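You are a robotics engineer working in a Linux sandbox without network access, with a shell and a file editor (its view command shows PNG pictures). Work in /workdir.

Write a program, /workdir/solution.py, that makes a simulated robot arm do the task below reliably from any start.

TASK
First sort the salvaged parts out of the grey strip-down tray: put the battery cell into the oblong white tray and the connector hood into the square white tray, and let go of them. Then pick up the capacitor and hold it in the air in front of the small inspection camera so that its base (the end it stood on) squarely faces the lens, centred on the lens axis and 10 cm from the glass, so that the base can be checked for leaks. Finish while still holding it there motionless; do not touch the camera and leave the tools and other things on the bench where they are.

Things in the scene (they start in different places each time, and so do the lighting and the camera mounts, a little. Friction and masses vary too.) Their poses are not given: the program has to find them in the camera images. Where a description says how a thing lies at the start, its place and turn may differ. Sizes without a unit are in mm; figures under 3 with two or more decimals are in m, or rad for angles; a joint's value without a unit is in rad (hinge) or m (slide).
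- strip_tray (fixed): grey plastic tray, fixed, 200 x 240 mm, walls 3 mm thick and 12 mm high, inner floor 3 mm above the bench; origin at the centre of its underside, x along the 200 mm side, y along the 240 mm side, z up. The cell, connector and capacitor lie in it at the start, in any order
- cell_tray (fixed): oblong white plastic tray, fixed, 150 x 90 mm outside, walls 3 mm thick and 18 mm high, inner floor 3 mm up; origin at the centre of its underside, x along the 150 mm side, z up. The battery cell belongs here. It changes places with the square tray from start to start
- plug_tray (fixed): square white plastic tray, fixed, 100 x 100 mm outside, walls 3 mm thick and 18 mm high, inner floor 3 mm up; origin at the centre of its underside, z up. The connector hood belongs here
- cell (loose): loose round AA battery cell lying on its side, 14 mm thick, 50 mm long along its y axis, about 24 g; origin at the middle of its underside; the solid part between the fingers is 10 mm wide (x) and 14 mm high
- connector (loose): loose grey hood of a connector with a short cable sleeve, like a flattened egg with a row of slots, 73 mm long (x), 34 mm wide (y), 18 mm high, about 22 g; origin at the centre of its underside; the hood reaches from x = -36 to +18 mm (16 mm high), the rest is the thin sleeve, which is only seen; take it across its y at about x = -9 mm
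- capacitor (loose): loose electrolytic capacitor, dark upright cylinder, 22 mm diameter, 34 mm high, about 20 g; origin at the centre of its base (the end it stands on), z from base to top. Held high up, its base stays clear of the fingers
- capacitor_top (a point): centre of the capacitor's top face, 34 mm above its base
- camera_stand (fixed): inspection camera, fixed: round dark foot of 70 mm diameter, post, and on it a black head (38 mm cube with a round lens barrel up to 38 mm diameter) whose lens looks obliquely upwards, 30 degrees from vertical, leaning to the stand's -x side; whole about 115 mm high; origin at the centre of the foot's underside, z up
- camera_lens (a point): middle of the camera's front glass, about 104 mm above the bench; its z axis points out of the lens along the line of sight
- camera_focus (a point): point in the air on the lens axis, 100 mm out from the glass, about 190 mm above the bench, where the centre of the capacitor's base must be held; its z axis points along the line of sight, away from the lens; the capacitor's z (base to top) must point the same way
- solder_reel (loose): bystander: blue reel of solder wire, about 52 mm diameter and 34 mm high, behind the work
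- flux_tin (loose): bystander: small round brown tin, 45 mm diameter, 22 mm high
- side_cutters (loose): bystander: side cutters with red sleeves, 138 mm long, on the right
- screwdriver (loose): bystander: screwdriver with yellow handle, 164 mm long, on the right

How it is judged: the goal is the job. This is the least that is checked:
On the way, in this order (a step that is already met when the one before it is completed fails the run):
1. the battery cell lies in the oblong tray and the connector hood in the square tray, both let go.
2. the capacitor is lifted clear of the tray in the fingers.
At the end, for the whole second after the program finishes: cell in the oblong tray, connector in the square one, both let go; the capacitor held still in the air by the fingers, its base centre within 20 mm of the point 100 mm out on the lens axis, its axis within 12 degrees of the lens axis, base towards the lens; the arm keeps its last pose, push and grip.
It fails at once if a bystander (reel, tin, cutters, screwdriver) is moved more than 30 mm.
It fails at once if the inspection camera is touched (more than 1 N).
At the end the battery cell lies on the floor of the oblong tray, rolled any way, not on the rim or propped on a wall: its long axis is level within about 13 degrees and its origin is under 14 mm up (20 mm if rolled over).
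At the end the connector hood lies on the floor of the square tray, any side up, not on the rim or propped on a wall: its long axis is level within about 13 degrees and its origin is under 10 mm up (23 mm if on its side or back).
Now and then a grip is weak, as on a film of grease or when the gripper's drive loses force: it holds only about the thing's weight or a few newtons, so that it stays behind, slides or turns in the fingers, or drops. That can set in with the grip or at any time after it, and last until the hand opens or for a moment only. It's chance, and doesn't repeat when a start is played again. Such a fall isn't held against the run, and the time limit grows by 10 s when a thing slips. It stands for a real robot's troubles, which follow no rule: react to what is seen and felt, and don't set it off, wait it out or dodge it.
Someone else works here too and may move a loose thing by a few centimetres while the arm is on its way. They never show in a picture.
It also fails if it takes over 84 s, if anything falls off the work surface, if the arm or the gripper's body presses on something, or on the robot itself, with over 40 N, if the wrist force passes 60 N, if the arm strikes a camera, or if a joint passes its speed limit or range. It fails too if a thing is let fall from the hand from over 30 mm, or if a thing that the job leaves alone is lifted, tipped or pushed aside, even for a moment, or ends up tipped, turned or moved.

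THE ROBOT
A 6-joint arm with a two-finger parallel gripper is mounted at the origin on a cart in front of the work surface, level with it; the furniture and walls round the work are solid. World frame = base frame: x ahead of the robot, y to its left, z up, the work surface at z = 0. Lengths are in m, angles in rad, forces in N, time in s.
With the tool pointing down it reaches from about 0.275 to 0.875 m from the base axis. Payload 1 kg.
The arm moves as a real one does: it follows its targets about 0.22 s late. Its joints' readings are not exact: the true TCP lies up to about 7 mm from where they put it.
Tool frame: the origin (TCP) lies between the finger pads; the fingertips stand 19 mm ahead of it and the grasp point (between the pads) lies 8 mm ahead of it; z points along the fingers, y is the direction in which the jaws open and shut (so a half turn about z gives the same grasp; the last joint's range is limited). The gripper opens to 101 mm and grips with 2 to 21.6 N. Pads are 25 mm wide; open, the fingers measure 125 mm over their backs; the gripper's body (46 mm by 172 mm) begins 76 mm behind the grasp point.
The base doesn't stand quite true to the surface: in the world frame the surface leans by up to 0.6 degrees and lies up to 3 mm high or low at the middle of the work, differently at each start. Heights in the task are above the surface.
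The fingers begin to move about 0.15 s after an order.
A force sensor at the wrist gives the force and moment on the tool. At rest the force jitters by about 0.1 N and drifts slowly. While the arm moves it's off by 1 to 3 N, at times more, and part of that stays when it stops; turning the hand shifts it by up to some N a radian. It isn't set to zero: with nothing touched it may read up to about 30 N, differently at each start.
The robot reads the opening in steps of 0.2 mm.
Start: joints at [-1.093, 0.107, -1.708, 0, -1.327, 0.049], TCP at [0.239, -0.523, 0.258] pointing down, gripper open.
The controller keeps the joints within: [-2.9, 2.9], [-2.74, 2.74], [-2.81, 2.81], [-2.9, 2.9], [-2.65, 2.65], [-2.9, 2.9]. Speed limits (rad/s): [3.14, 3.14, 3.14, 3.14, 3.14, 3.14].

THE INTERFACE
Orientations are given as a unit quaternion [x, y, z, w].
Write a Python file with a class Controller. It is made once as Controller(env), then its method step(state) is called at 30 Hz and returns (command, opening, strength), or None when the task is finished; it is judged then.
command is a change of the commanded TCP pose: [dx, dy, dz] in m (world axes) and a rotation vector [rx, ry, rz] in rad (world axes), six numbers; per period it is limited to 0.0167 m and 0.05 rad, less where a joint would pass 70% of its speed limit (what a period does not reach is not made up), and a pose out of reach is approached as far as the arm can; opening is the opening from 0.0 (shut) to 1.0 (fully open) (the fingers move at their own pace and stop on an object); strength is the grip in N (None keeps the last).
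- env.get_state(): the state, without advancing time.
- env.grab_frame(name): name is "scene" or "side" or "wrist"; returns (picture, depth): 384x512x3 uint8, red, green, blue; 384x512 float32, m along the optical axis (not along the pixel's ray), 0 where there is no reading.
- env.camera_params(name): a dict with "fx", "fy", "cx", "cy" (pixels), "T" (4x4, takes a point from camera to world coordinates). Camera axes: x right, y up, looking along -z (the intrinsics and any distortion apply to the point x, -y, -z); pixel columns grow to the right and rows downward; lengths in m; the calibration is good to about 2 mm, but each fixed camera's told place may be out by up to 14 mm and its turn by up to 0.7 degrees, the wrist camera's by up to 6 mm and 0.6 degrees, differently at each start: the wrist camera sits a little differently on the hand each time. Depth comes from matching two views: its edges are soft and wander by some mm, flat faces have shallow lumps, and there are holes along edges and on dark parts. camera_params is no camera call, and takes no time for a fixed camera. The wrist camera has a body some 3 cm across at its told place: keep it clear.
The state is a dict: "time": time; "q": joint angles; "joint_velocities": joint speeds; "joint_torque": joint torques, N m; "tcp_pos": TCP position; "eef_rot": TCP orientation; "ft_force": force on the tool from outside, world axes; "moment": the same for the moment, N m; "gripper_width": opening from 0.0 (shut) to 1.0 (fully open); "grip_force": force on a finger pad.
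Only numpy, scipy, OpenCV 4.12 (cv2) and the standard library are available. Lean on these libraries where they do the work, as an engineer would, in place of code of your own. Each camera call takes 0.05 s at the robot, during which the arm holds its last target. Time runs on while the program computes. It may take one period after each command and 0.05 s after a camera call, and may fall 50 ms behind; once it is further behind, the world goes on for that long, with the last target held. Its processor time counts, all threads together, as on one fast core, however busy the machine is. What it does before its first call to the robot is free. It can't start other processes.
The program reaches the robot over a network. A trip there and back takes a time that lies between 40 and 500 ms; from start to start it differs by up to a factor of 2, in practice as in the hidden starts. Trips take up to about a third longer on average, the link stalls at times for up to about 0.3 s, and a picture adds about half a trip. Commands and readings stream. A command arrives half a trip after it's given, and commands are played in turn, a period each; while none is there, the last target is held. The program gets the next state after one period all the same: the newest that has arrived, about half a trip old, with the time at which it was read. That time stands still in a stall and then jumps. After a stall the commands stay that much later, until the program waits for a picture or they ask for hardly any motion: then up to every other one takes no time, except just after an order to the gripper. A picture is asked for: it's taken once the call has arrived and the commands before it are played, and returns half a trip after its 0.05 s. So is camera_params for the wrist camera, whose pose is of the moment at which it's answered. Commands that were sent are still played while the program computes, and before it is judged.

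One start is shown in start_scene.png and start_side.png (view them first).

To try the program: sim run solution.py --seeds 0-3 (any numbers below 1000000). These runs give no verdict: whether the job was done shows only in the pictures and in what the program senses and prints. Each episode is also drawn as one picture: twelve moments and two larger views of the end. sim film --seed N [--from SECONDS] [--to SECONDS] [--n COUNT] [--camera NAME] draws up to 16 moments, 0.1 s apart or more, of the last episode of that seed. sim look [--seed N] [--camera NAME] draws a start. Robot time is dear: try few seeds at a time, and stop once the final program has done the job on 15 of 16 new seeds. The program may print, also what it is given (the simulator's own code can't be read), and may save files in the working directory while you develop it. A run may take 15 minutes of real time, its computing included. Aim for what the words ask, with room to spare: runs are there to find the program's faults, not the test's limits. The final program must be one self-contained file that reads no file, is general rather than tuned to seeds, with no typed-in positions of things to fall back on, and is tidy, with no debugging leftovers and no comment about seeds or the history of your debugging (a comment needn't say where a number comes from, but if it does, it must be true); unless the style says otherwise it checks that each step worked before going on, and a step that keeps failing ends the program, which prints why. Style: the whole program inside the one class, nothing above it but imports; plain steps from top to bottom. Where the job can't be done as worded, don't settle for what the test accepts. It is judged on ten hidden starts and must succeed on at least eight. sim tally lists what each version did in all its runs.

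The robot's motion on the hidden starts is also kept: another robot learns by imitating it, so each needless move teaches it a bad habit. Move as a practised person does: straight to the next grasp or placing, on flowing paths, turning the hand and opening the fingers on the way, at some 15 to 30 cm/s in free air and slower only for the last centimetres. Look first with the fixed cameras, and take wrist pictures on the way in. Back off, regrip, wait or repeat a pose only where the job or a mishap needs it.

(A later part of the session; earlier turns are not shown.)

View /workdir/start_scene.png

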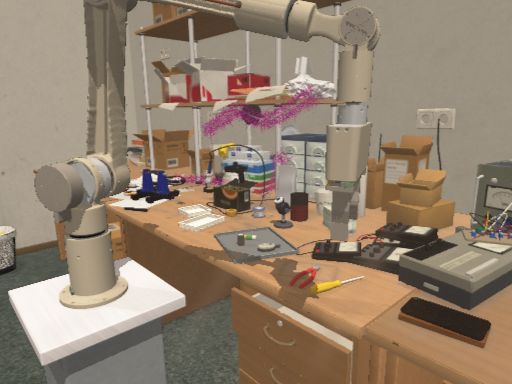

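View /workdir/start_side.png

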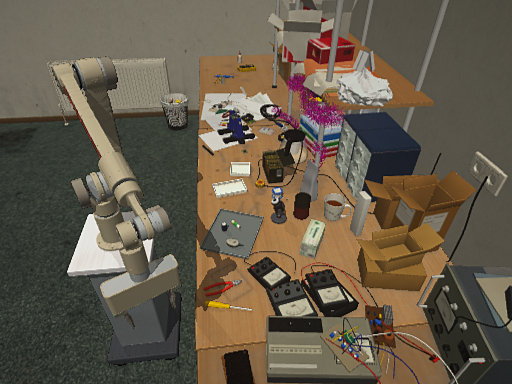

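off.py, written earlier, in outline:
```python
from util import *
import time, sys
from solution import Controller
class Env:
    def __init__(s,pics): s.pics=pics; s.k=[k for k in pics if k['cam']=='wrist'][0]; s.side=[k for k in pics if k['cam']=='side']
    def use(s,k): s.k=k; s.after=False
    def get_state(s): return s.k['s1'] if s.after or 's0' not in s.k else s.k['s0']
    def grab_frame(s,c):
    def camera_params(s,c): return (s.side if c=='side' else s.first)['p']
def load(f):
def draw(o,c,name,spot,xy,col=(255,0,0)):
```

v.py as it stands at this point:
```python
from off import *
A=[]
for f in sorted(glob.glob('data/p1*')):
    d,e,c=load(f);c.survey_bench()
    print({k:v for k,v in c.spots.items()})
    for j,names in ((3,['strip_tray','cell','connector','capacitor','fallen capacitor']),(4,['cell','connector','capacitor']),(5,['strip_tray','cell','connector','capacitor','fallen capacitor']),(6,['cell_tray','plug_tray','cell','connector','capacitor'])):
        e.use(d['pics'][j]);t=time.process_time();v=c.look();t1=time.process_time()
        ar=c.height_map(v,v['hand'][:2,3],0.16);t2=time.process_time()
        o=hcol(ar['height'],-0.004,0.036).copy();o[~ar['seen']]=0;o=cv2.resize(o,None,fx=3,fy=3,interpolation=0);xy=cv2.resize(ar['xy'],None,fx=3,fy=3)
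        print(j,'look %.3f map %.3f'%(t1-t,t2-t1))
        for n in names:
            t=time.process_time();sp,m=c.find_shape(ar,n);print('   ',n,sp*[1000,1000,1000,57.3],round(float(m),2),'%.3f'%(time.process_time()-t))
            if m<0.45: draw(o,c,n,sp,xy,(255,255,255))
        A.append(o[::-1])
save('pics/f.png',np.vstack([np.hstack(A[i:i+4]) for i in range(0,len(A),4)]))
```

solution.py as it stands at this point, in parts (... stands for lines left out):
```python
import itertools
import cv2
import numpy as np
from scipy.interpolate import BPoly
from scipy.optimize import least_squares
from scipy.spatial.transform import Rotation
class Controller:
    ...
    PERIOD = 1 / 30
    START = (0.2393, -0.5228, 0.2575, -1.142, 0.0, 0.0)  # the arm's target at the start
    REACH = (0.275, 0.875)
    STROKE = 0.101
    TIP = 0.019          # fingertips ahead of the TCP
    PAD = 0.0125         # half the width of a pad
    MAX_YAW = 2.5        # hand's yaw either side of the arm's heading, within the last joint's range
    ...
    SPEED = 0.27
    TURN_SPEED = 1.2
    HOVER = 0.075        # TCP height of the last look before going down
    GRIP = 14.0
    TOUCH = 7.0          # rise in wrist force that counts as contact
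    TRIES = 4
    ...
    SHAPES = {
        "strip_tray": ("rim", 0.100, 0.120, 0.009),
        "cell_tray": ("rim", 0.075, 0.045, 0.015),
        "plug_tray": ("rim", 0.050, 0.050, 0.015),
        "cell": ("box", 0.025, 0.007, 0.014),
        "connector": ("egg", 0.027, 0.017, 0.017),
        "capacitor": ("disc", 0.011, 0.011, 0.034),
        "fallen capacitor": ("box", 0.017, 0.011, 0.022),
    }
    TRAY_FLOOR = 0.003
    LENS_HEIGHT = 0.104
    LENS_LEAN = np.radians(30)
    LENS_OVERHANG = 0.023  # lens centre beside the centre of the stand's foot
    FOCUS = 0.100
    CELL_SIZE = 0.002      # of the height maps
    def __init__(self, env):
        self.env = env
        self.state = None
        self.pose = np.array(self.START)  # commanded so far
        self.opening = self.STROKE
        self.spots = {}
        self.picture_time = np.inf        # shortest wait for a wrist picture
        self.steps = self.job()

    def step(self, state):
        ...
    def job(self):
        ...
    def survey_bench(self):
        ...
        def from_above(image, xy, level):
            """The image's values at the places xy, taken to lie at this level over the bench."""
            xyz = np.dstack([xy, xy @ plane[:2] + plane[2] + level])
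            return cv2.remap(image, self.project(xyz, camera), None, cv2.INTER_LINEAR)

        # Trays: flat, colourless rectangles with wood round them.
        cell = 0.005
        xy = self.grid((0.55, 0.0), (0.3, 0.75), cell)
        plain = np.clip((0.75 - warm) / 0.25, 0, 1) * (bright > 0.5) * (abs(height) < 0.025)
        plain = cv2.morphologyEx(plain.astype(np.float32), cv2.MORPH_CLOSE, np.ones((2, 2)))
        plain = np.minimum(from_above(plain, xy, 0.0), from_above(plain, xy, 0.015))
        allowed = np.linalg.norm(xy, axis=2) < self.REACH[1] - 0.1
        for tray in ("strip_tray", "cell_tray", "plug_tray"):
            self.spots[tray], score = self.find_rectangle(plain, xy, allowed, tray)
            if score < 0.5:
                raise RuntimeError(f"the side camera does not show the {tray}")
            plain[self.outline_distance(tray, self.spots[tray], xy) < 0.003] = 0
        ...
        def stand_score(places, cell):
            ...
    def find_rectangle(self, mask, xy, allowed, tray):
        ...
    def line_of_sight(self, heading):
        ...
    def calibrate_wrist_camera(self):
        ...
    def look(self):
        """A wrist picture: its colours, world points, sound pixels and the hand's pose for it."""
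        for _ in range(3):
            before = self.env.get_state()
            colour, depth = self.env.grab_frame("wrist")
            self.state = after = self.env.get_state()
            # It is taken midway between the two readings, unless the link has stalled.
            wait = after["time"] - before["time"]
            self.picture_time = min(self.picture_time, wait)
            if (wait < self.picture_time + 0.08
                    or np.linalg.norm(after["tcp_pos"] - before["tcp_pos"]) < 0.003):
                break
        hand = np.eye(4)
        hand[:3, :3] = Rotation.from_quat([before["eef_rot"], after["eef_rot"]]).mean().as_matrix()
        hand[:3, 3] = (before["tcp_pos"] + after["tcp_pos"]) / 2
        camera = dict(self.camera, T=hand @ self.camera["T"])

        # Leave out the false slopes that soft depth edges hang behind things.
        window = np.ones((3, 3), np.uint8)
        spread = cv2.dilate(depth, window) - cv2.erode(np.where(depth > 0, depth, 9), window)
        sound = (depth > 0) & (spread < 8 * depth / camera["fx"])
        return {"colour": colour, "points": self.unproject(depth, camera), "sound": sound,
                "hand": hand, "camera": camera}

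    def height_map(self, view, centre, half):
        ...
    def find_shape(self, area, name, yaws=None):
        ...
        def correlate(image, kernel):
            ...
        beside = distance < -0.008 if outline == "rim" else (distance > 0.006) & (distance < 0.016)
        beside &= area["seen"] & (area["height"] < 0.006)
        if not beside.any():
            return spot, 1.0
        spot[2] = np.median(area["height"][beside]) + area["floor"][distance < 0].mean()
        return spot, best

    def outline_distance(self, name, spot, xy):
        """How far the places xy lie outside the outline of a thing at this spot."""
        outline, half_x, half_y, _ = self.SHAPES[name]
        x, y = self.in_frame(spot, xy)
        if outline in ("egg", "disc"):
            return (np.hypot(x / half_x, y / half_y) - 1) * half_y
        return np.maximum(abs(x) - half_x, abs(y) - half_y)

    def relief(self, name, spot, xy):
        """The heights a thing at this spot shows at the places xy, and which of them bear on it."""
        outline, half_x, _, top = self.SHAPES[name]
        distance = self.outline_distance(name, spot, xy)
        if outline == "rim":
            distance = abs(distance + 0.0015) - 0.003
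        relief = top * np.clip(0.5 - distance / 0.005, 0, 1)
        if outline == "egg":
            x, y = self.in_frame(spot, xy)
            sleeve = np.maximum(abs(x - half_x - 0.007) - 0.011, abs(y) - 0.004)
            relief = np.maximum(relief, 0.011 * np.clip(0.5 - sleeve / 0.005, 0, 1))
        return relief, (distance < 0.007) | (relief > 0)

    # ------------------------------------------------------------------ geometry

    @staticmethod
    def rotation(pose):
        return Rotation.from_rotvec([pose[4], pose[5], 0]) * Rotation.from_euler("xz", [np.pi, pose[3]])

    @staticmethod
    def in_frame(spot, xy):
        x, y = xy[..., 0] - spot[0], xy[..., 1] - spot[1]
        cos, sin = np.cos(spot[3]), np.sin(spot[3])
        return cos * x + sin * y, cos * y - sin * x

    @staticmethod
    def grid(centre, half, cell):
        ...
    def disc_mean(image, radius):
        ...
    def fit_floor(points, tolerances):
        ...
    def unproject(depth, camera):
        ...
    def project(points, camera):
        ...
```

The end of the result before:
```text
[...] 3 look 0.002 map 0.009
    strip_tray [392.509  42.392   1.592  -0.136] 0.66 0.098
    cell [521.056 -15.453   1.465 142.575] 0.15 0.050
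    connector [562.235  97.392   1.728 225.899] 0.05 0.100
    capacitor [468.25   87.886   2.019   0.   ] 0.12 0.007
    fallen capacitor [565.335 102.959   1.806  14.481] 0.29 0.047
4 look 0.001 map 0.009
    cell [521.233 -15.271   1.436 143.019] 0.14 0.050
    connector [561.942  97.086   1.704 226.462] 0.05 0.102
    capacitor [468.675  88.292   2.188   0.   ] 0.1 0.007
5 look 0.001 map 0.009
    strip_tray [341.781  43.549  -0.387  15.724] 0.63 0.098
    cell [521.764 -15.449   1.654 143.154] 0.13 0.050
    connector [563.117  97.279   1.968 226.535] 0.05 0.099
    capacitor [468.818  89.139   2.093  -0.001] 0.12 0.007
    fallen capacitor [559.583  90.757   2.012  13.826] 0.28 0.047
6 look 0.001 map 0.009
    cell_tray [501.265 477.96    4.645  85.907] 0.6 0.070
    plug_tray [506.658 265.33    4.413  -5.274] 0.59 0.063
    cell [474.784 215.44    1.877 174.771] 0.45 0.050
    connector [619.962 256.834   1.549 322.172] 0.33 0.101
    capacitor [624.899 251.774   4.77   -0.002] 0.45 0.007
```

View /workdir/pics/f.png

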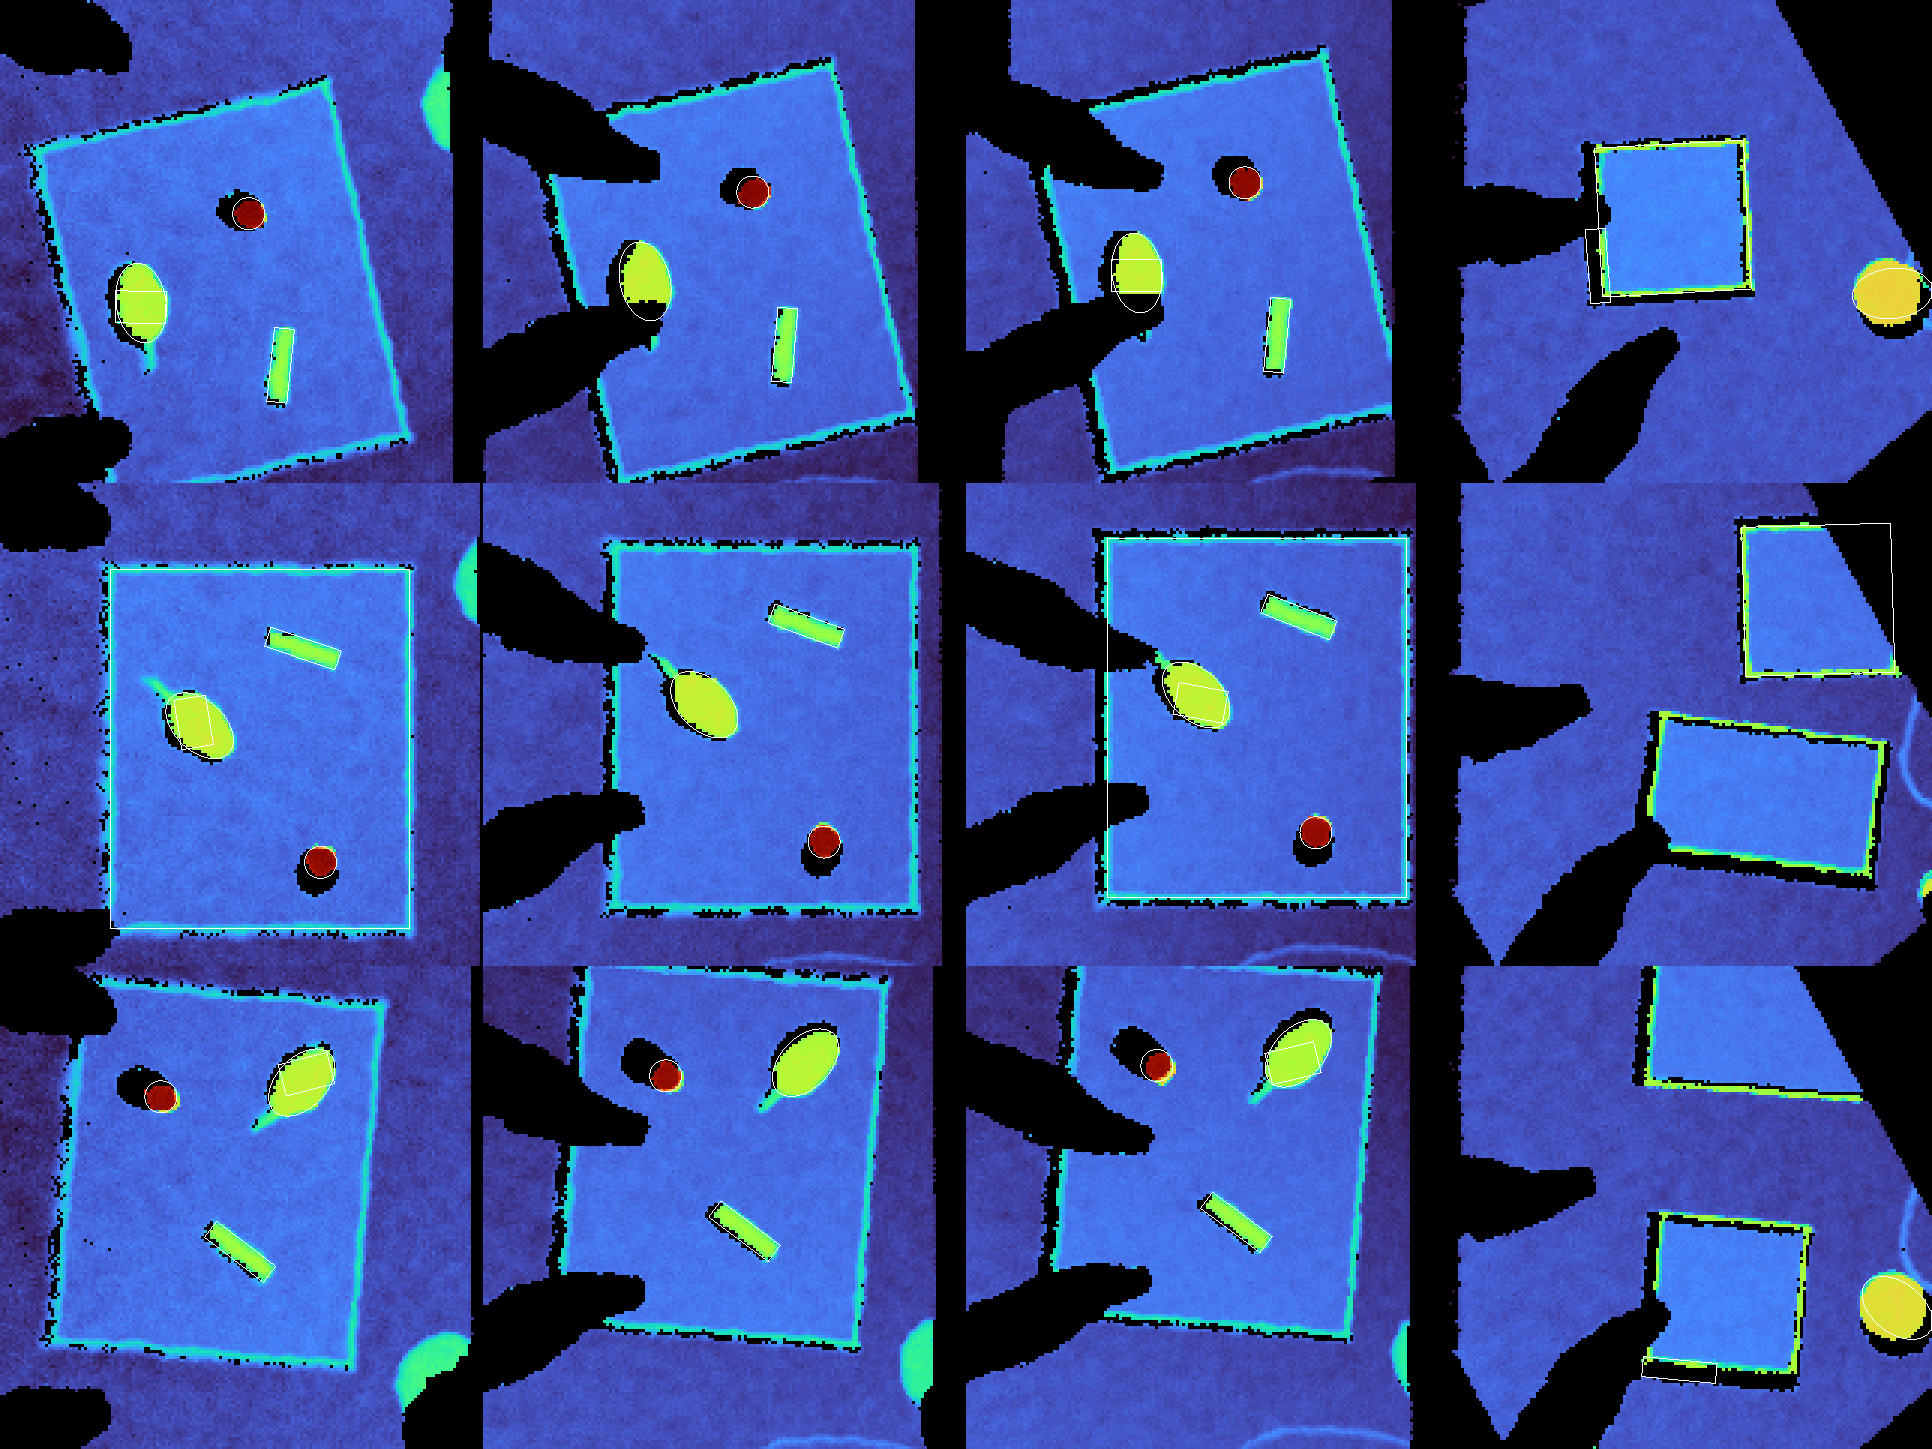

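```bash
cd /workdir; python3 - <<'E'
s=open('solution.py').read()
s=s.replace("    #JOB\n",'''    def approach_strip_tray(self):
        """Head for the cell, and on the way in tie the survey to the arm by the grey tray's rim."""
        grasp, self.opening = self.plan_grasp("cell")
        hover = self.raised(grasp, self.HOVER)
        back = np.r_[0.05 * self.unit(self.pose[:2] - hover[:2]), 0.08, 0, 0, 0]
        yield from self.move(hover + back, via=[hover + 2 * back], end_speed=0.15)
        rough = self.spots["strip_tray"].copy()
        shift = self.find_tray(self.look(), "strip_tray")[:3] - rough[:3]
        for name in self.spots.keys() - {"strip_tray"}:
            self.spots[name][:3] += shift
        self.lens += shift
        self.obstacles += shift

    def sort(self, part, tray):
        for _ in range(self.TRIES):
            view = yield from self.hover_over(part)
            if self.lies_in(part, tray):
                return
            if (yield from self.grasp(part, view)) and (yield from self.put_down(part, tray)):
                return
        raise RuntimeError(f"could not get the {part} into the {tray}")

    def inspect_capacitor(self):
        for _ in range(self.TRIES):
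            view = yield from self.hover_over("capacitor")
            if (yield from self.grasp("capacitor", view)) and (yield from self.show_capacitor()):
                return
        raise RuntimeError("could not hold the capacitor in front of the lens")

    def hover_over(self, part):
        """Bring the open hand just over the part, wherever it has got to; returns the last picture."""
        heights = [self.HOVER, 0.16, 0.26]
        for _ in range(6):
            grasp, opening = self.plan_grasp(part)
            yield from self.travel(self.raised(grasp, heights[0]), opening)
            view = self.look()
            if not self.find_part(view, part):
                print(f"The {part} is not in sight from {heights.pop(0):.2f} m")
                if not heights:
                    break
                continue
            offset = self.raised(self.plan_grasp(part, view)[0], self.HOVER) - self.pose
            if np.linalg.norm(offset[:3]) < 0.018 and np.linalg.norm(offset[3:]) < 0.45:
                return view
            print(f"The {part} is not where it was")
            heights = [self.HOVER, 0.16, 0.26]
        raise RuntimeError(f"cannot find the {part}")

    def grasp(self, part, view):
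        """Go down round the part and close on it; True if it is between the fingers."""
        grasp, self.opening = self.plan_grasp(part, view)
        if (yield from self.lower(grasp)) > 0.005:
            print(f"The fingers met something above the {part}")
            return False
        opened, self.opening = self.opening, 0.0
        widths = []
        for _ in range(45):
            yield self.pose
            widths.append((self.state["time"], self.width()))
            earlier = [width for time, width in widths if time < widths[-1][0] - 0.05]
            if earlier and self.width() < opened - 0.003 and earlier[-1] - self.width() < 0.0005:
                break
        self.held = self.pose - np.r_[self.spots[part][:3], 0, 0, 0]
        _, half_length, half_width, _ = self.shape(part)
        if min(abs(self.width() - 2 * half) for half in (half_length, half_width)) < 0.007:
            return True
        print(f"The fingers closed to {self.width() * 1000:.0f} mm and missed the {part}")
        yield from self.let_go()
        return False

    def put_down(self, part, tray):
        """Carry the held part to the tray and let go of it there; True if it then lies in it."""
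        hover = self.raised(self.plan_release(part, tray), self.HOVER)
        if (yield from self.travel(hover, until=self.emptied)):
            return self.note_loss(part)
        self.find_tray(self.look(), tray)
        yield from self.lower(self.plan_release(part, tray))
        yield from self.let_go()
        self.spots[part] = self.pose[:4] - np.r_[self.held[:3], self.held[3] - self.spots[part][3]]
        return self.find_part(self.look(), part) and self.lies_in(part, tray)

    def show_capacitor(self):
        """Carry the held capacitor to the lens's focus; True once it is seen to rest there."""
        base, axis = np.array([0, 0, self.held[2]]), np.array([0, 0, -1.0])
        goal = self.plan_showing(base, axis)
        overhead = self.raised(self.pose, goal[2] - 0.03)
        way_in = goal + np.r_[0.04 * self.unit(overhead[:3] - goal[:3]), 0, 0, 0]
        if (yield from self.move(way_in, via=[overhead, overhead], until=self.emptied)):
            return self.note_loss("capacitor")
        self.find_lens(self.look())
        yield from self.move(self.plan_showing(base, axis), brake=0.15)
        for _ in range(12):
            yield self.pose
        self.find_lens(self.look())
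        return True

    def note_loss(self, part):
        print(f"The {part} has slipped from the fingers")
        self.spots[part][:2] = self.state["tcp_pos"][:2]
        return False

    def lies_in(self, part, tray):
        """Whether the part's last seen spot is on the tray's floor, within its walls."""
        spot = self.spots[part]
        half = self.shape(part)[1] * np.array([np.cos(spot[3]), np.sin(spot[3])])
        ends = spot[:2] + np.array([half, -half])
        return bool((self.outline_distance(tray, self.spots[tray], ends) < -0.002).all())

    def shape(self, part):
        return self.SHAPES[part]

    # ------------------------------------------------------------------ planning

    def plan_grasp(self, part, view=None):
        """The plainest hand pose and opening for the part that keeps clear of its surroundings."""
        spot = self.spots[part]
        outline, half_length, half_width, top = self.shape(part)
        heading = np.arctan2(spot[1], spot[0])
        if outline == "disc":
            # Any yaw grips it; facing the lens gives the wrist camera a view of the lens later.
            facing = np.arctan2(-self.sight[1], -self.sight[0])
            first = np.clip(self.pose[3], facing - 0.5, facing + 0.5)
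            options = [(abs(turn) + 50 * (0.02 - gap), first + turn, 0, 0, 2 * half_width + gap)
                       for turn in np.radians(np.arange(-90, 91, 15)) for gap in (0.02, 0.01)]
            tip_height = 0.010
        else:
            options = []
            for quarter, twist, shift, lean, gap in itertools.product(
                    range(-6, 7), (0, -0.35, 0.35), (0, -0.009, 0.009), (0, -0.35, 0.35), (0.02, 0.01)):
                turn = quarter * np.pi / 2 + twist
                yaw = spot[3] + turn
                if abs(yaw - heading) < self.MAX_YAW and (quarter % 2 == 0 or part == "cell"):
                    cost = (0.2 * (abs(yaw - self.pose[3]) + abs(yaw - heading)) + 4 * (quarter % 2)
                            + 6 * abs(twist) + 150 * abs(shift) + 5 * abs(lean) + 100 * (0.02 - gap))
                    across = half_width * abs(np.cos(turn)) + half_length * abs(np.sin(turn))
                    options.append((cost, yaw, shift, lean, 2 * across + gap))
            tip_height = 0.002

        def pose_for(yaw, shift, lean):
            # The tool's axis runs through the part's middle, as far as the fingertips may go down.
            forward = np.array([np.cos(yaw), np.sin(yaw), 0])
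            down = np.sin(lean) * forward - (0, 0, np.cos(lean))
            middle = spot[:3] + (0, 0, top / 2) + shift * forward
            beyond = (top / 2 - tip_height - self.PAD * abs(np.sin(lean))) / np.cos(lean)
            return np.r_[middle + (beyond - self.TIP) * down, yaw, lean * forward[1], -lean * forward[0]]

        around = np.empty((0, 3))
        if view is not None:
            area = self.height_map(view, spot[:2], 0.06)
            other = (area["height"] > 0.005) & (self.relief(part, spot, area["xy"], 0.005)[1] == 0)
            around = np.c_[area["xy"][other], (area["floor"] + area["height"])[other]]
        candidates = ((pose_for(*option[1:4]), option[4]) for option in sorted(options))
        return self.first_clear(candidates, around, spot, f"grasp the {part}")

    def plan_release(self, part, tray):
        """The hand pose that sets the held part down in the middle of the tray, turning it least."""
        target, spot = self.spots[tray], self.spots[part]
        heading = np.arctan2(target[1], target[0])
        first = np.clip(self.pose[3], heading - 1.5, heading + 1.5)
        sleeve = 0.009 * (part == "connector") * np.array([np.cos(spot[3]), np.sin(spot[3]), 0])

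        def pose_for(yaw):
            turn = Rotation.from_euler("z", yaw - self.held[3])
            lean = turn.apply([*self.held[4:], 0])[:2]
            return np.r_[target[:3] + turn.apply(self.held[:3] - sleeve) + (0, 0, 0.0005), yaw, lean]

        candidates = ((pose_for(first + turn), self.width()) for turn in (0, 0.3, -0.3, 0.6, -0.6, 0.9, -0.9))
        return self.first_clear(candidates, np.empty((0, 3)), target, f"reach into the {tray}")[0]

    def plan_showing(self, base, axis):
        """The hand pose that puts a base and axis, given in the tool frame, on the lens's focus."""
        upright = self.rotation(np.r_[self.pose[:4], 0, 0])
        rotation = Rotation.align_vectors([self.sight], [upright.apply(axis)])[0] * upright
        return self.pose_of(self.lens + self.FOCUS * self.sight - rotation.apply(base), rotation)

    def first_clear(self, candidates, around, spot, purpose):
        """The first (pose, opening) in which the hand is clear, or else the one that nearly is."""
        angles = np.linspace(0, 2 * np.pi, 16, endpoint=False)
        barrel = self.lens + np.c_[0.022 * np.cos(angles), 0.022 * np.sin(angles), np.full(16, 0.01)]
        tall = np.vstack([barrel, self.obstacles[np.linalg.norm(self.obstacles[:, :2] - spot[:2], axis=1) < 0.2]])
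        best, most = None, -np.inf
        for pose, opening in candidates:
            to_tool = self.rotation(pose).as_matrix()
            x, y, z = ((np.vstack([tall, around]) - pose[:3]) @ to_tool).T
            y = abs(y)
            # Fingers, body and wrist camera, each reaching back along the way the hand comes in.
            back = 0.009 + 0.25 * np.clip(self.TIP - z, 0, 0.06)
            fingers = np.max([abs(x) - self.PAD, opening / 2 - y, y - opening / 2 - back, z - self.TIP], axis=0)
            body = np.max([abs(x) - 0.023, y - 0.086, z + 0.068], axis=0)
            camera = np.max([abs(x - 0.083) - 0.02, y - 0.02, z + 0.107], axis=0)
            clearance = min(fingers.min() - 0.002, body.min() - 0.012, camera.min() - 0.012)
            if clearance > 0:
                return pose, opening
            if clearance > most:
                best, most = (pose, opening), clearance
        if most < -0.005:
            raise RuntimeError(f"there is no room to {purpose}")
        return best

    # ------------------------------------------------------------------ moving

    def move(self, goal, via=(), brake=0.6, end_speed=0.0, until=None):
        """Follow the Bezier curve through these control poses; True if cut short by until()."""
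        curve = BPoly(np.array([self.pose, *via, goal])[:, None], [0, 1])
        knots = np.linspace(0, 1, 120)
        change = np.diff(curve(knots), axis=0)
        lengths = np.maximum(np.linalg.norm(change[:, :3], axis=1),
                             np.linalg.norm(change[:, 3:], axis=1) * self.SPEED / self.TURN_SPEED) + 1e-9
        done = np.cumsum(lengths) - lengths / 2
        speeds = np.sqrt(np.minimum(0.05 ** 2 + 2 * 0.7 * done, end_speed ** 2 + 2 * brake * (lengths.sum() - done)))
        times = np.r_[0, np.cumsum(lengths / np.minimum(speeds, self.SPEED))]
        ticks = np.linspace(0, times[-1], int(np.ceil(times[-1] / self.PERIOD)) + 1)[1:]
        for pose in curve(np.interp(ticks, times, knots)):
            yield pose
            if until is not None and until():
                return True
        return False

    def travel(self, goal, opening=None, until=None):
        """Go to a pose in the air, arching up first from low down, and set the opening on the way."""
        distance = np.linalg.norm(goal[:2] - self.pose[:2])
        top = max(goal[2], self.HOVER + min(0.05, 0.4 * distance))
        via = [self.raised(goal, (goal[2] + max(top, self.pose[2])) / 2)]
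        if self.pose[2] < self.HOVER - 0.005:
            via = [self.raised(self.pose, top)] * 2 + via

        def on_the_way():
            if opening is not None and self.state["tcp_pos"][2] > self.HOVER - 0.02:
                self.opening = opening
            return until is not None and until()

        if (yield from self.move(goal, via, until=on_the_way)):
            return True
        if opening is not None:
            self.opening = opening
        for _ in range(2):
            yield self.pose
        return False

    def lower(self, goal):
        """Go down to the pose, gently at the end; returns how far short a touch stopped it."""
        free = self.state["ft_force"][2]
        via = [self.raised(goal, goal[2] + share * (self.pose[2] - goal[2])) for share in (0.85, 0.6)]

        def touched():
            return self.state["ft_force"][2] - free > self.TOUCH

        if not (yield from self.move(goal, via, brake=0.15, until=touched)):
            return 0.0
        height = self.state["tcp_pos"][2] + 0.001
        while self.pose[2] < height:
            yield self.raised(self.pose, min(height, self.pose[2] + 0.015))
        return height - goal[2]

    def let_go(self):
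        """Open the fingers just enough to free what they hold."""
        for _ in range(2):
            yield self.pose
        self.opening = min(self.STROKE, self.width() + 0.014)
        for _ in range(45):
            yield self.pose
            if self.width() > self.opening - 0.008:
                return
        raise RuntimeError("the fingers do not open")

    def width(self):
        return self.state["gripper_width"] * self.STROKE

    def emptied(self):
        return self.width() < 0.005
''')

a=s.index("        # Leave out the false slopes");b=s.index("    def outline_distance")
s=s[:a]+'''        # Leave out the false slopes that soft depth edges hang behind things, and the hand itself.
        window = np.ones((3, 3), np.uint8)
        spread = cv2.dilate(depth, window) - cv2.erode(np.where(depth > 0, depth, 9), window)
        local = self.unproject(depth, self.camera)
        x, y, z = cv2.split(local)
        own = (z < -0.03) | ((z < self.TIP + 0.004) & (abs(x) < self.PAD + 0.004)
                             & (abs(y) > self.width() / 2 - 0.002))
        sound = (depth > 0) & (spread < 8 * depth / camera["fx"]) & ~own
        return {"colour": colour, "points": cv2.transform(local, hand[:3]), "local": local,
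                "sound": sound, "hand": hand, "camera": camera}

    def find_tray(self, view, tray):
        """Update a tray's spot from its rim."""
        rough = self.spots[tray]
        spot, misfit = self.find_shape(view, tray, rough[:2], 0.04, rough[3] + np.radians([-8, -4, 0, 4, 8]))
        if misfit > 0.65:
            raise RuntimeError(f"the wrist camera does not show the {tray}")
        self.spots[tray] = spot
        return spot

    def find_part(self, view, part):
        """Update a part's spot, searching first where it was and then all round; True if found."""
        span = {"disc": 1, "egg": 360}.get(self.shape(part)[0], 180)
        for reach in (0.02, 0.06 + view["hand"][2, 3] * 0.7):
            spot, misfit = self.find_shape(view, part, self.spots[part][:2], reach, np.radians(np.arange(0, span, 15)))
            if misfit < 0.27:
                self.spots[part] = spot
                return True
        return False

    def find_lens(self, view):
        """Update the lens's centre and axis from the white ring round its glass; True if found."""
        points = view["points"]
        head = (view["sound"] & (abs(points[..., 2] - self.lens[2]) < 0.025)
                & (np.hypot(points[..., 0] - self.lens[0], points[..., 1] - self.lens[1]) < 0.05))
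        if head.sum() < 300:
            return False
        shade = np.uint8(45 * np.log(cv2.cvtColor(view["colour"], cv2.COLOR_RGB2GRAY) + 20.0))
        level, _ = cv2.threshold(shade[head], 0, 1, cv2.THRESH_OTSU)
        head = cv2.morphologyEx(np.uint8(head), cv2.MORPH_CLOSE, np.ones((9, 9), np.uint8))
        outlines, tree = cv2.findContours(head * (shade > level), cv2.RETR_CCOMP, cv2.CHAIN_APPROX_NONE)
        holes = [outline for i, outline in enumerate(outlines) if tree[0, i, 3] >= 0 and len(outline) > 20]
        if not holes:
            return False
        glass = cv2.fitEllipse(max(holes, key=cv2.contourArea))[0]
        camera = view["camera"]
        eye = camera["T"][:3, 3]
        ray = camera["T"][:3, :3] @ [(glass[0] - camera["cx"]) / camera["fx"], (camera["cy"] - glass[1]) / camera["fy"], -1]
        face = points[view["sound"] & (head > 0)]
        centre = eye + ray * (self.lens[2] - eye[2]) / ray[2]
        for _ in range(3):
            flat = face[np.linalg.norm(face - centre, axis=1) < 0.013]
            if len(flat) < 100:
                return False
            normal = np.linalg.svd(flat - flat.mean(0), full_matrices=False)[2][2]
            normal *= np.sign(normal[2])
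            centre = eye + ray * ((flat.mean(0) - eye) @ normal) / (ray @ normal)
        self.dbg = np.degrees(np.arccos(normal[2]))
        if abs(np.arccos(normal[2]) - self.LENS_LEAN) > 0.15:
            return False
        self.lens, self.sight = centre, self.line_of_sight(normal[:2])
        return True

    def height_map(self, view, centre, half):
        """The view from above round a centre: places, heights over the floor, seen cells, floor."""
        xy = self.grid(centre, (half, half), self.CELL_SIZE)
        size = len(xy)
        x, y, z = cv2.split(view["points"])
        column = np.rint((x - np.float32(xy[0, 0, 0])) / self.CELL_SIZE)
        row = np.rint((y - np.float32(xy[0, 0, 1])) / self.CELL_SIZE)
        used = view["sound"] & (abs(z - 0.01) < 0.04) & (column >= 0) & (column < size) & (row >= 0) & (row < size)
        index = (row[used] * size + column[used]).astype(int)
        count = np.bincount(index, minlength=size * size).reshape(size, size)
        level = np.bincount(index, z[used], size * size).reshape(size, size) / np.maximum(count, 1)
        seen = count > 0
        if seen.sum() < 100:
            raise RuntimeError("the wrist camera does not show the bench")
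        plane = self.fit_floor(np.c_[xy[seen], level[seen]], (0.006, 0.004, 0.003))
        floor = xy @ plane[:2] + plane[2]
        return {"xy": xy, "height": (level - floor) * seen, "seen": seen, "floor": floor}

    def find_shape(self, view, name, centre, reach, yaws):
        """Fit a thing's shape within reach of a centre: its spot, and a misfit from 0 to 1 (absent)."""
        outline, half_x, half_y, top = self.SHAPES[name]
        radius = np.hypot(half_x, half_y) + 0.016
        area = self.height_map(view, centre, reach + radius)
        seen = area["seen"].astype(np.float32)
        height = np.clip(area["height"], -0.004, 1.5 * top).astype(np.float32)
        patch = self.grid((0, 0), (radius, radius), self.CELL_SIZE)
        border = len(patch) // 2

        def correlate(image, kernel):
            return cv2.matchTemplate(image, kernel.astype(np.float32), cv2.TM_CCORR)

        # Try every place and yaw; what is hidden counts as a misfit, but with little weight.
        best, spot = np.inf, None
        for yaw in yaws:
            relief, support = self.relief(name, (0, 0, 0, yaw), patch)
            shown = correlate(seen, relief ** 2)
            weight = shown + 0.25 * (np.sum(relief ** 2) - shown)
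            misfit = 1 + (correlate(height ** 2, support) - 2 * correlate(height, relief)) / weight
            least, _, (column, row), _ = cv2.minMaxLoc(misfit)
            if least < best:
                best, spot = least, np.r_[area["xy"][row + border, column + border], 0, yaw]

        # Refine it, and take the floor's height from just round (for a tray, within) the outline.
        used = area["seen"] & self.relief(name, spot, area["xy"])[1]
        if used.sum() < 30:
            return spot, 1.0
        xy, heights = area["xy"][used], height[used]
        fit = least_squares(
            lambda e: np.r_[self.relief(name, spot + e * (1, 1, 0, 1), xy)[0] + e[2] - heights, e[3] * 0.001],
            np.zeros(4), x_scale=(1, 1, 1, 30), loss="soft_l1", f_scale=0.002, max_nfev=8)
        spot += fit.x
        distance = self.outline_distance(name, spot, area["xy"])
        beside = distance < -0.008 if outline == "rim" else (distance > 0.006) & (distance < 0.016)
        beside &= area["seen"] & (area["height"] < 0.006)
        if not beside.any():
            return spot, 1.0
        spot[2] = np.median(area["height"][beside]) + area["floor"][distance < 0].mean()
        return spot, best

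'''+s[b:]
s=s.replace("def relief(self, name, spot, xy):","def relief(self, name, spot, xy, margin=0.007):").replace("(distance < 0.007) | (relief > 0)","(distance < margin) | (relief > 0)")
s=s.replace('''    @staticmethod
    def in_frame''','''    def pose_of(self, position, rotation):
        """The pose for a position and rotation, its yaw counted on from the present one."""
        swing = Rotation.align_vectors([rotation.apply([0, 0, 1])], [[0, 0, -1]])[0]
        forward = (swing.inv() * rotation).apply([1, 0, 0])
        turn = (np.arctan2(forward[1], forward[0]) - self.pose[3] + np.pi) % (2 * np.pi) - np.pi
        return np.r_[position, self.pose[3] + turn, swing.as_rotvec()[:2]]

    @staticmethod
    def raised(pose, height):
        return np.r_[pose[:2], height, pose[3:]]

    @staticmethod
    def unit(vector):
        return vector / np.linalg.norm(vector)

    @staticmethod
    def in_frame''')
s=s.replace("        self.spots = {}\n","        self.spots = {}\n        self.held = None                  # the hand's pose relative to the spot it took a part from\n")
open('solution.py','w').write(s)
E
cat > v.py <<'E'
from off import *
for f in sorted(glob.glob('data/p1*')):
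    d,e,c=load(f);c.survey_bench()
    for j,names in ((3,['strip_tray','cell','connector','capacitor']),(5,['strip_tray','cell','connector','capacitor']),(6,['cell_tray','plug_tray']),(7,[])):
        e.use(d['pics'][j]);t=time.process_time();v=c.look();t1=time.process_time()
        print(j,'look %.3f'%(t1-t))
        for n in names:
            r=c.spots[n];t=time.process_time()
            try: sp,m=c.find_shape(v,n,r[:2],0.04 if 'tray' in n else 0.02,r[3]+np.radians([-8,-4,0,4,8]) if 'tray' in n else np.radians(np.arange(0,360 if n=='connector' else 180,15)))
            except RuntimeError: continue
            print('   ',n,sp*[1000,1000,1000,57.3],(sp-r)*[1000,1000,1000,57.3],round(float(m),2),'%.3f'%(time.process_time()-t))
            if 'tray' not in n:
                c.spots[n]=sp;t=time.process_time();print('        ',c.plan_grasp(n,v),'%.3f'%(time.process_time()-t))
    t=time.process_time();print(c.find_lens(v),c.lens,c.dbg,np.degrees(np.arctan2(-c.sight[1],-c.sight[0])),time.process_time()-t)
E
python3 v.py
```

```text
3 look 0.002
    strip_tray [505.86  -15.446   1.462  12.841] [ 0.86  -0.446 -1.538  0.84 ] 0.29 0.032
    cell [545.479 -63.435   1.062  84.287] [  0.479 -12.435  -1.938  -1.144] 0.09 0.017
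         (array([ 0.545, -0.063,  0.022, -1.671, -0.   , -0.   ]), np.float64(0.03400000000000001)) 0.003
    connector [452.264 -21.934   1.563 279.261] [  1.264 -10.934  -1.437 363.848] 0.05 0.036
         (array([ 0.452, -0.022,  0.023, -1.41 , -0.   ,  0.   ]), np.float64(0.05400000000000002)) 0.003
    capacitor [524.102  37.723   1.825   0.   ] [  3.102  -5.277  -1.175 -71.733] 0.07 0.016
         (array([ 0.524,  0.038,  0.031, -0.791, -0.   ,  0.   ]), 0.041999999999999996) 0.002
5 look 0.002
    strip_tray [507.294 -15.44    1.639  13.03 ] [ 2.294 -0.44  -1.361  1.029] 0.32 0.030
    cell [546.356 -62.794   1.242  84.281] [ 0.877  0.642  0.18  -0.006] 0.11 0.017
         (array([ 0.546, -0.063,  0.022, -1.671, -0.   , -0.   ]), np.float64(0.03400000000000001)) 0.003
    connector [452.89  -21.301   1.83  277.989] [ 0.626  0.633  0.267 -1.272] 0.09 0.035
         (array([ 0.453, -0.021,  0.023, -1.432, -0.   ,  0.   ]), np.float64(0.05400000000000002)) 0.003
    capacitor [524.852  38.658   2.182   0.   ] [0.751 0.936 0.356 0.   ] 0.06 0.015
         (array([ 0.525,  0.039,  0.031, -0.791, -0.   ,  0.   ]), 0.041999999999999996) 0.002
6 look 0.001
    cell_tray [530.597 552.539   6.564  -1.106] [80.597  2.539  3.564 -7.107] 0.67 0.019
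    plug_tray [467.731 344.187   5.326   3.004] [ 2.731 -0.813  2.326 -2.996] 0.27 0.017
7 look 0.002
True [0.655 0.118 0.103] 27.848047 -21.455341886078976 0.00567813500000014
3 look 0.003
    strip_tray [534.548  -2.638  -0.426  -0.002] [-10.452  -2.638  -3.426  -0.002] 0.23 0.031
    cell [563.208  64.382  -1.195 161.397] [ -5.792  -7.618  -4.195 183.339] 0.07 0.017
         (array([ 0.563,  0.064,  0.02 , -0.325, -0.   ,  0.   ]), np.float64(0.03400000000000001)) 0.003
    connector [494.094  13.111  -0.52  137.121] [ -8.906  -8.889  -3.52  193.289] 0.03 0.035
         (array([ 0.494,  0.013,  0.02 , -0.749, -0.   ,  0.   ]), np.float64(0.054000000000000006)) 0.003
    capacitor [574.974 -78.076   0.485  -0.   ] [ -6.026 -10.076  -2.515 -26.901] 0.05 0.015
         (array([ 0.575, -0.078,  0.029, -0.791, -0.   ,  0.   ]), 0.041999999999999996) 0.003
5 look 0.002
    strip_tray [535.567  -1.717  -0.143  -0.052] [-9.433 -1.717 -3.143 -0.052] 0.26 0.030
    cell [563.791  65.849  -0.87  158.211] [ 0.584  1.467  0.324 -3.186] 0.1 0.018
         (array([ 0.564,  0.066,  0.02 , -0.38 , -0.   ,  0.   ]), np.float64(0.03400000000000001)) 0.003
    connector [495.38   13.903  -0.224 137.023] [ 1.286  0.792  0.296 -0.099] 0.03 0.034
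         (array([ 0.495,  0.014,  0.021, -0.75 , -0.   ,  0.   ]), np.float64(0.054000000000000006)) 0.003
    capacitor [574.875 -77.722   0.656   0.   ] [-0.099  0.354  0.17   0.001] 0.06 0.015
         (array([ 0.575, -0.078,  0.03 , -0.791, -0.   ,  0.   ]), 0.041999999999999996) 0.002
6 look 0.002
    cell_tray [531.782 276.324  -0.036 172.621] [-3.218 -3.676 -3.036  4.608] 0.28 0.021
    plug_tray [567.498 406.663  -1.559   1.392] [-2.502 -8.337 -4.559 -4.608] 0.33 0.016
7 look 0.003
True [0.678 0.116 0.1  ] 29.044493 -18.607865420878415 0.0032904220000000706
3 look 0.003
    strip_tray [505.731  36.669   1.618 175.062] [-19.269  -8.331  -1.382   1.049] 0.32 0.032
    cell [520.927 -15.34    1.471 142.104] [-12.073  -8.34   -1.529 182.828] 0.1 0.017
         (array([ 0.521, -0.015,  0.022, -0.662, -0.   ,  0.   ]), np.float64(0.03400000000000001)) 0.003
    connector [562.601  97.986   1.845 226.832] [-16.399 -17.014  -1.155 172.395] 0.04 0.035
         (array([0.563, 0.098, 0.023, 0.817, 0.   , 0.   ]), np.float64(0.054000000000000006)) 0.003
    capacitor [468.226  87.51    1.99    0.001] [-14.774  -9.49   -1.01  -65.392] 0.08 0.015
         (array([ 0.468,  0.088,  0.031, -0.766, -0.   ,  0.   ]), 0.041999999999999996) 0.002
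5 look 0.002
    strip_tray [506.954  37.441   1.877 175.189] [-18.046  -7.559  -1.123   1.176] 0.36 0.033
    cell [521.644 -15.342   1.672 143.024] [ 0.717 -0.001  0.2    0.92 ] 0.1 0.018
         (array([ 0.522, -0.015,  0.023, -0.646, -0.   ,  0.   ]), np.float64(0.03400000000000001)) 0.003
    connector [563.444  97.638   2.087 226.474] [ 0.844 -0.348  0.243 -0.358] 0.04 0.036
         (array([0.563, 0.098, 0.023, 0.811, 0.   , 0.   ]), np.float64(0.054000000000000006)) 0.003
    capacitor [469.006  89.149   2.086   0.   ] [ 0.78   1.639  0.096 -0.001] 0.1 0.015
         (array([ 0.469,  0.089,  0.031, -0.766, -0.   ,  0.   ]), 0.041999999999999996) 0.002
6 look 0.002
    cell_tray [529.088 445.969   4.755 175.679] [-10.912   0.969   1.755   1.666] 0.38 0.019
    plug_tray [506.58  265.261   4.417  84.715] [-13.42   -9.739   1.417   0.709] 0.29 0.017
7 look 0.002
True [ 0.638 -0.097  0.101] 29.752008 -19.54702443214276 0.00409715300000002
```

```bash
cd /workdir; python3 - <<'E'
s=open('solution.py').read()
s=s.replace('''(bright > 0.5) * (abs(height) < 0.025)
        plain = cv2.morphologyEx(plain.astype(np.float32), cv2.MORPH_CLOSE, np.ones((2, 2)))
''','''(bright > 0.4) * ~(abs(height) > 0.025)
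''')
open('solution.py','w').write(s)
E
cat > wrap.txt <<'E'

import pickle, uuid, time as _t
Base=Controller
class Env:
    def __init__(s,env,o): s.env=env; s.o=o
    def get_state(s): return s.env.get_state()
    def camera_params(s,c):
        p=s.env.camera_params(c); s.o.params[c]=(dict(p),s.env.get_state()); return p
    def grab_frame(s,c):
        a=s.env.get_state(); f=s.env.grab_frame(c); s.o.pics.append(dict(cam=c,f=f,s0=a,s1=s.env.get_state(),spots={k:v.copy() for k,v in s.o.spots.items()},lens=np.array(getattr(s.o,'lens',0)),pose=s.o.pose.copy())); return f
class Controller(Base):
    def __init__(self,env):
        self.pics=[];self.params={};self.log=[]
        np.set_printoptions(precision=1,suppress=True,linewidth=200)
        Base.__init__(self,Env(env,self))
    def say(self,*a): print('%5.2f'%self.state['time'],*a)
    def find_shape(self,view,name,*a):
        sp,m=Base.find_shape(self,view,name,*a); k=[1000,1000,1000,57.3]
        old=self.spots.get(name,sp); d=(sp-old)*k; d[3]=(d[3]+90)%180-90
        self.say(name,sp*k,'d',d,'misfit %.2f'%m); return sp,m
    def find_lens(self,view):
        o=self.lens.copy(); yaw=lambda: np.degrees(np.arctan2(-self.sight[1],-self.sight[0])); y=yaw()
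        r=Base.find_lens(self,view); self.say('lens',r,self.lens*1000,'d',(self.lens-o)*1000,'yaw %.1f -> %.1f'%(y,yaw())); return r
    def grasp(self,part,view):
        r=yield from Base.grasp(self,part,view); self.say('grasp',part,r,'w %.1f F %.1f'%(self.width()*1000,self.state['grip_force']),self.pose*[1000,1000,1000,57.3,57.3,57.3]); return r
    def hook(self,r): return r
    def step(self,s):
        try: r=Base.step(self,s)
        except Exception:
            import traceback; print(traceback.format_exc()); r=None
        if r is None:
            n='/workdir/data/r_%d_%s.pkl'%(_t.time(),uuid.uuid4().hex[:4])
            for k in self.pics: k['p'],k['s2']=self.params[k['cam']]
            pickle.dump(dict(log=self.log,pics=self.pics),open(n,'wb')); print(n)
        else:
            r=self.hook(r); self.log.append((s,self.pose.copy(),r[1]))
        return r
E
cat > dev.sh <<'E'
#!/bin/bash
# usage: dev.sh seeds [extra hook file]
cd /workdir; cat solution.py wrap.txt $2 > dev.py; sim run dev.py --seeds $1
E
chmod +x dev.sh; python3 off.py 'data/p*' | cut -c1-60; python3 v.py | grep -E "strip|^    c|plug" | head -40 | cut -c1-110; ./dev.sh 11
```

```text
data/p0_2aa26941.pkl 0.177 [0.84, 0.72, 0.82] [  82.077    5
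data/p0_2cefd0ba.pkl 0.171 [0.81, 0.77, 0.82] [  83.746   -2
data/p0_4998a07a.pkl 0.174 [0.82, 0.78, 0.84] [  83.437   -1
data/p0_547a2a3d.pkl 0.173 [0.83, 0.78, 0.82] [  79.376    1
data/p0_60a0266f.pkl 0.172 [0.82, 0.77, 0.75] [  83.021    0
data/p0_71d3c7c2.pkl 0.172 [0.84, 0.77, 0.84] [  85.91    -1
data/p0_71d90721.pkl 0.173 [0.9, 0.78, 0.81] [  87.35     4.
data/p0_81956946.pkl 0.170 [0.83, 0.83, 0.81] [  82.831    0
data/p0_a85274ef.pkl 0.172 [0.83, 0.8, 0.79] [  83.735    2.
data/p0_dd93cba8.pkl 0.173 [0.82, 0.76, 0.86] [  84.849    2
data/p1_1799214268337.pkl 0.173 [0.84, 0.68, 0.84] [  79.519
data/p1_1799214281398.pkl 0.172 [0.8, 0.68, 0.72] [  88.492 
data/p1_1799214293104.pkl 0.172 [0.8, 0.74, 0.79] [  88.242 
    strip_tray [505.85  -15.489   1.469  12.84 ] [ 0.85  -5.489 -1.531  0.839] 0.29 0.032
    cell [545.474 -63.523   1.022  84.26 ] [  0.474 -13.523  -1.978  -1.167] 0.09 0.017
    connector [452.327 -22.11    1.57  279.001] [  1.327 -12.11   -1.43  363.837] 0.05 0.035
    capacitor [524.19   37.788   1.845   0.   ] [  3.19   -6.212  -1.155 -63.027] 0.07 0.014
    strip_tray [507.278 -15.429   1.64   13.022] [ 2.278 -5.429 -1.36   1.021] 0.33 0.031
    cell [546.374 -62.632   1.232  84.337] [0.9   0.891 0.209 0.077] 0.11 0.017
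    connector [452.922 -21.132   1.834 278.584] [ 0.595  0.978  0.264 -0.417] 0.09 0.034
    capacitor [524.875  38.645   2.192  -0.001] [ 0.686  0.857  0.347 -0.001] 0.06 0.016
    cell_tray [448.835 554.35    6.767  -0.479] [ 3.835 -5.65   3.767 -6.48 ] 0.68 0.018
    plug_tray [467.713 344.171   5.325   3.14 ] [  7.713 -10.829   2.325  -2.86 ] 0.28 0.017
    strip_tray [534.438  -2.612  -0.444   0.025] [-5.562 -7.612 -3.444  0.025] 0.23 0.030
    cell [563.082  64.55   -1.157 161.123] [ -6.918  -6.45   -4.157 183.202] 0.08 0.017
    connector [494.381  12.958  -0.524 136.912] [ -7.619  -8.042  -3.524 193.561] 0.03 0.035
    capacitor [574.713 -78.147   0.46    0.001] [ -7.287  -9.147  -2.54  -17.154] 0.07 0.015
    strip_tray [535.673  -1.737  -0.126  -0.064] [-4.327 -6.737 -3.126 -0.064] 0.27 0.031
    cell [563.788  65.853  -0.89  158.388] [ 0.706  1.303  0.267 -2.735] 0.1 0.016
    connector [495.245  13.954  -0.235 137.096] [0.864 0.996 0.289 0.184] 0.03 0.034
    capacitor [575.014 -77.686   0.693   0.   ] [ 0.301  0.461  0.233 -0.001] 0.06 0.015
    cell_tray [531.751 276.318  -0.031 172.66 ] [  1.751 -13.682  -3.031  -1.353] 0.33 0.020
    plug_tray [567.344 406.682  -1.536   1.416] [  2.344 -18.318  -4.536  -4.585] 0.35 0.016
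    strip_tray [505.703  36.709   1.618 175.06 ] [-14.297 -13.291  -1.382   1.047] 0.31 0.031
    cell [520.989 -15.407   1.475 142.497] [-11.011  -9.407  -1.525 182.795] 0.1 0.016
    connector [562.704  97.966   1.826 226.954] [-17.296 -18.034  -1.174 172.936] 0.04 0.034
    capacitor [468.334  87.852   1.989  -0.   ] [-13.666  -8.148  -1.011 -64.316] 0.08 0.015
    strip_tray [506.986  37.449   1.882 175.195] [-13.014 -12.551  -1.118   1.182] 0.4 0.030
    cell [521.758 -15.373   1.659 143.069] [0.769 0.034 0.184 0.572] 0.1 0.017
    connector [563.363  97.516   2.081 226.379] [ 0.658 -0.449  0.255 -0.575] 0.03 0.035
    capacitor [468.989  89.057   2.092  -0.   ] [ 0.654  1.205  0.104 -0.   ] 0.08 0.015
    cell_tray [529.09  445.978   4.762 175.677] [-10.91   -9.022   1.762   1.664] 0.38 0.020
    plug_tray [506.554 265.239   4.423  84.868] [ -8.446 -14.761   1.423   0.862] 0.26 0.017
seed 11: ran (26.01 s, 0.23 s of it while the program computed)
  peaks (forces smoothed over 0.04 s; joint_speed as a share of its limit): {'wrist_N': 1.62, 'joint_speed': 0.35}
  printed:
     3.21 strip_tray [534.4  -0.4  -2.2  -0.1] d [-5.6 -5.4 -5.2 -0.1] misfit 0.27
     4.12 cell [562.4  65.4   0.7 158.8] d [-2.  -0.2  2.9  0.7] misfit 0.10
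     5.48 grasp cell True w 10.7 F 14.0 [562.4  65.4  21.7 -21.2   0.    0. ]
    The cell has slipped from the fingers
     6.53 cell [560.2  63.4   0.6 158.5] d [ 0.3 -1.8 -0.1 -0.3] misfit 0.11
     7.89 grasp cell True w 10.7 F 14.0 [560.2  63.4  21.6 -21.5   0.    0. ]
     9.53 cell_tray [530.1 278.9  -0.2 172.7] d [ 5.7 -5.8  2.  -1.3] misfit 0.34
    10.91 cell [529.7 278.5   0.5 158.7] d [-0.4 -0.4  0.3  0.2] misfit 0.11
    12.72 connector [494.3  15.7  -0.3 136.6] d [-2.2  0.1  1.9 14.3] misfit 0.03
    14.28 grasp connector True w 32.4 F 14.0 [494.3  15.7  20.7 -43.4   0.    0. ]
    16.57 plug_tray [565.9 407.9   0.4   1.6] d [  6.5 -11.7   2.6  -4.4] misfit 0.39
    17.98 connector [573.1 400.2   0.7 137.1] d [ 0.6 -1.6 -0.2  0.4] misfit 0.04
    20.52 capacitor [574. -75.   1.   0.] d [ -2.4  -0.6   3.2 -13. ] misfit 0.05
    21.78 grasp capacitor True w 21.7 F 14.0 [574.  -75.   30.  -43.4   0.    0. ]
    23.39 lens True [678.4 116.8 100.2] d [ 2.  -3.8  1.4] yaw -21.8 -> -20.7
    24.63 lens True [677.1 114.3 100.5] d [-1.3 -2.5  0.2] yaw -20.7 -> -19.8
    /workdir/data/r_1799215248_4867.pkl
seed 11 drawn, picture: /workdir/pics/film_16_11.png
1 run
```

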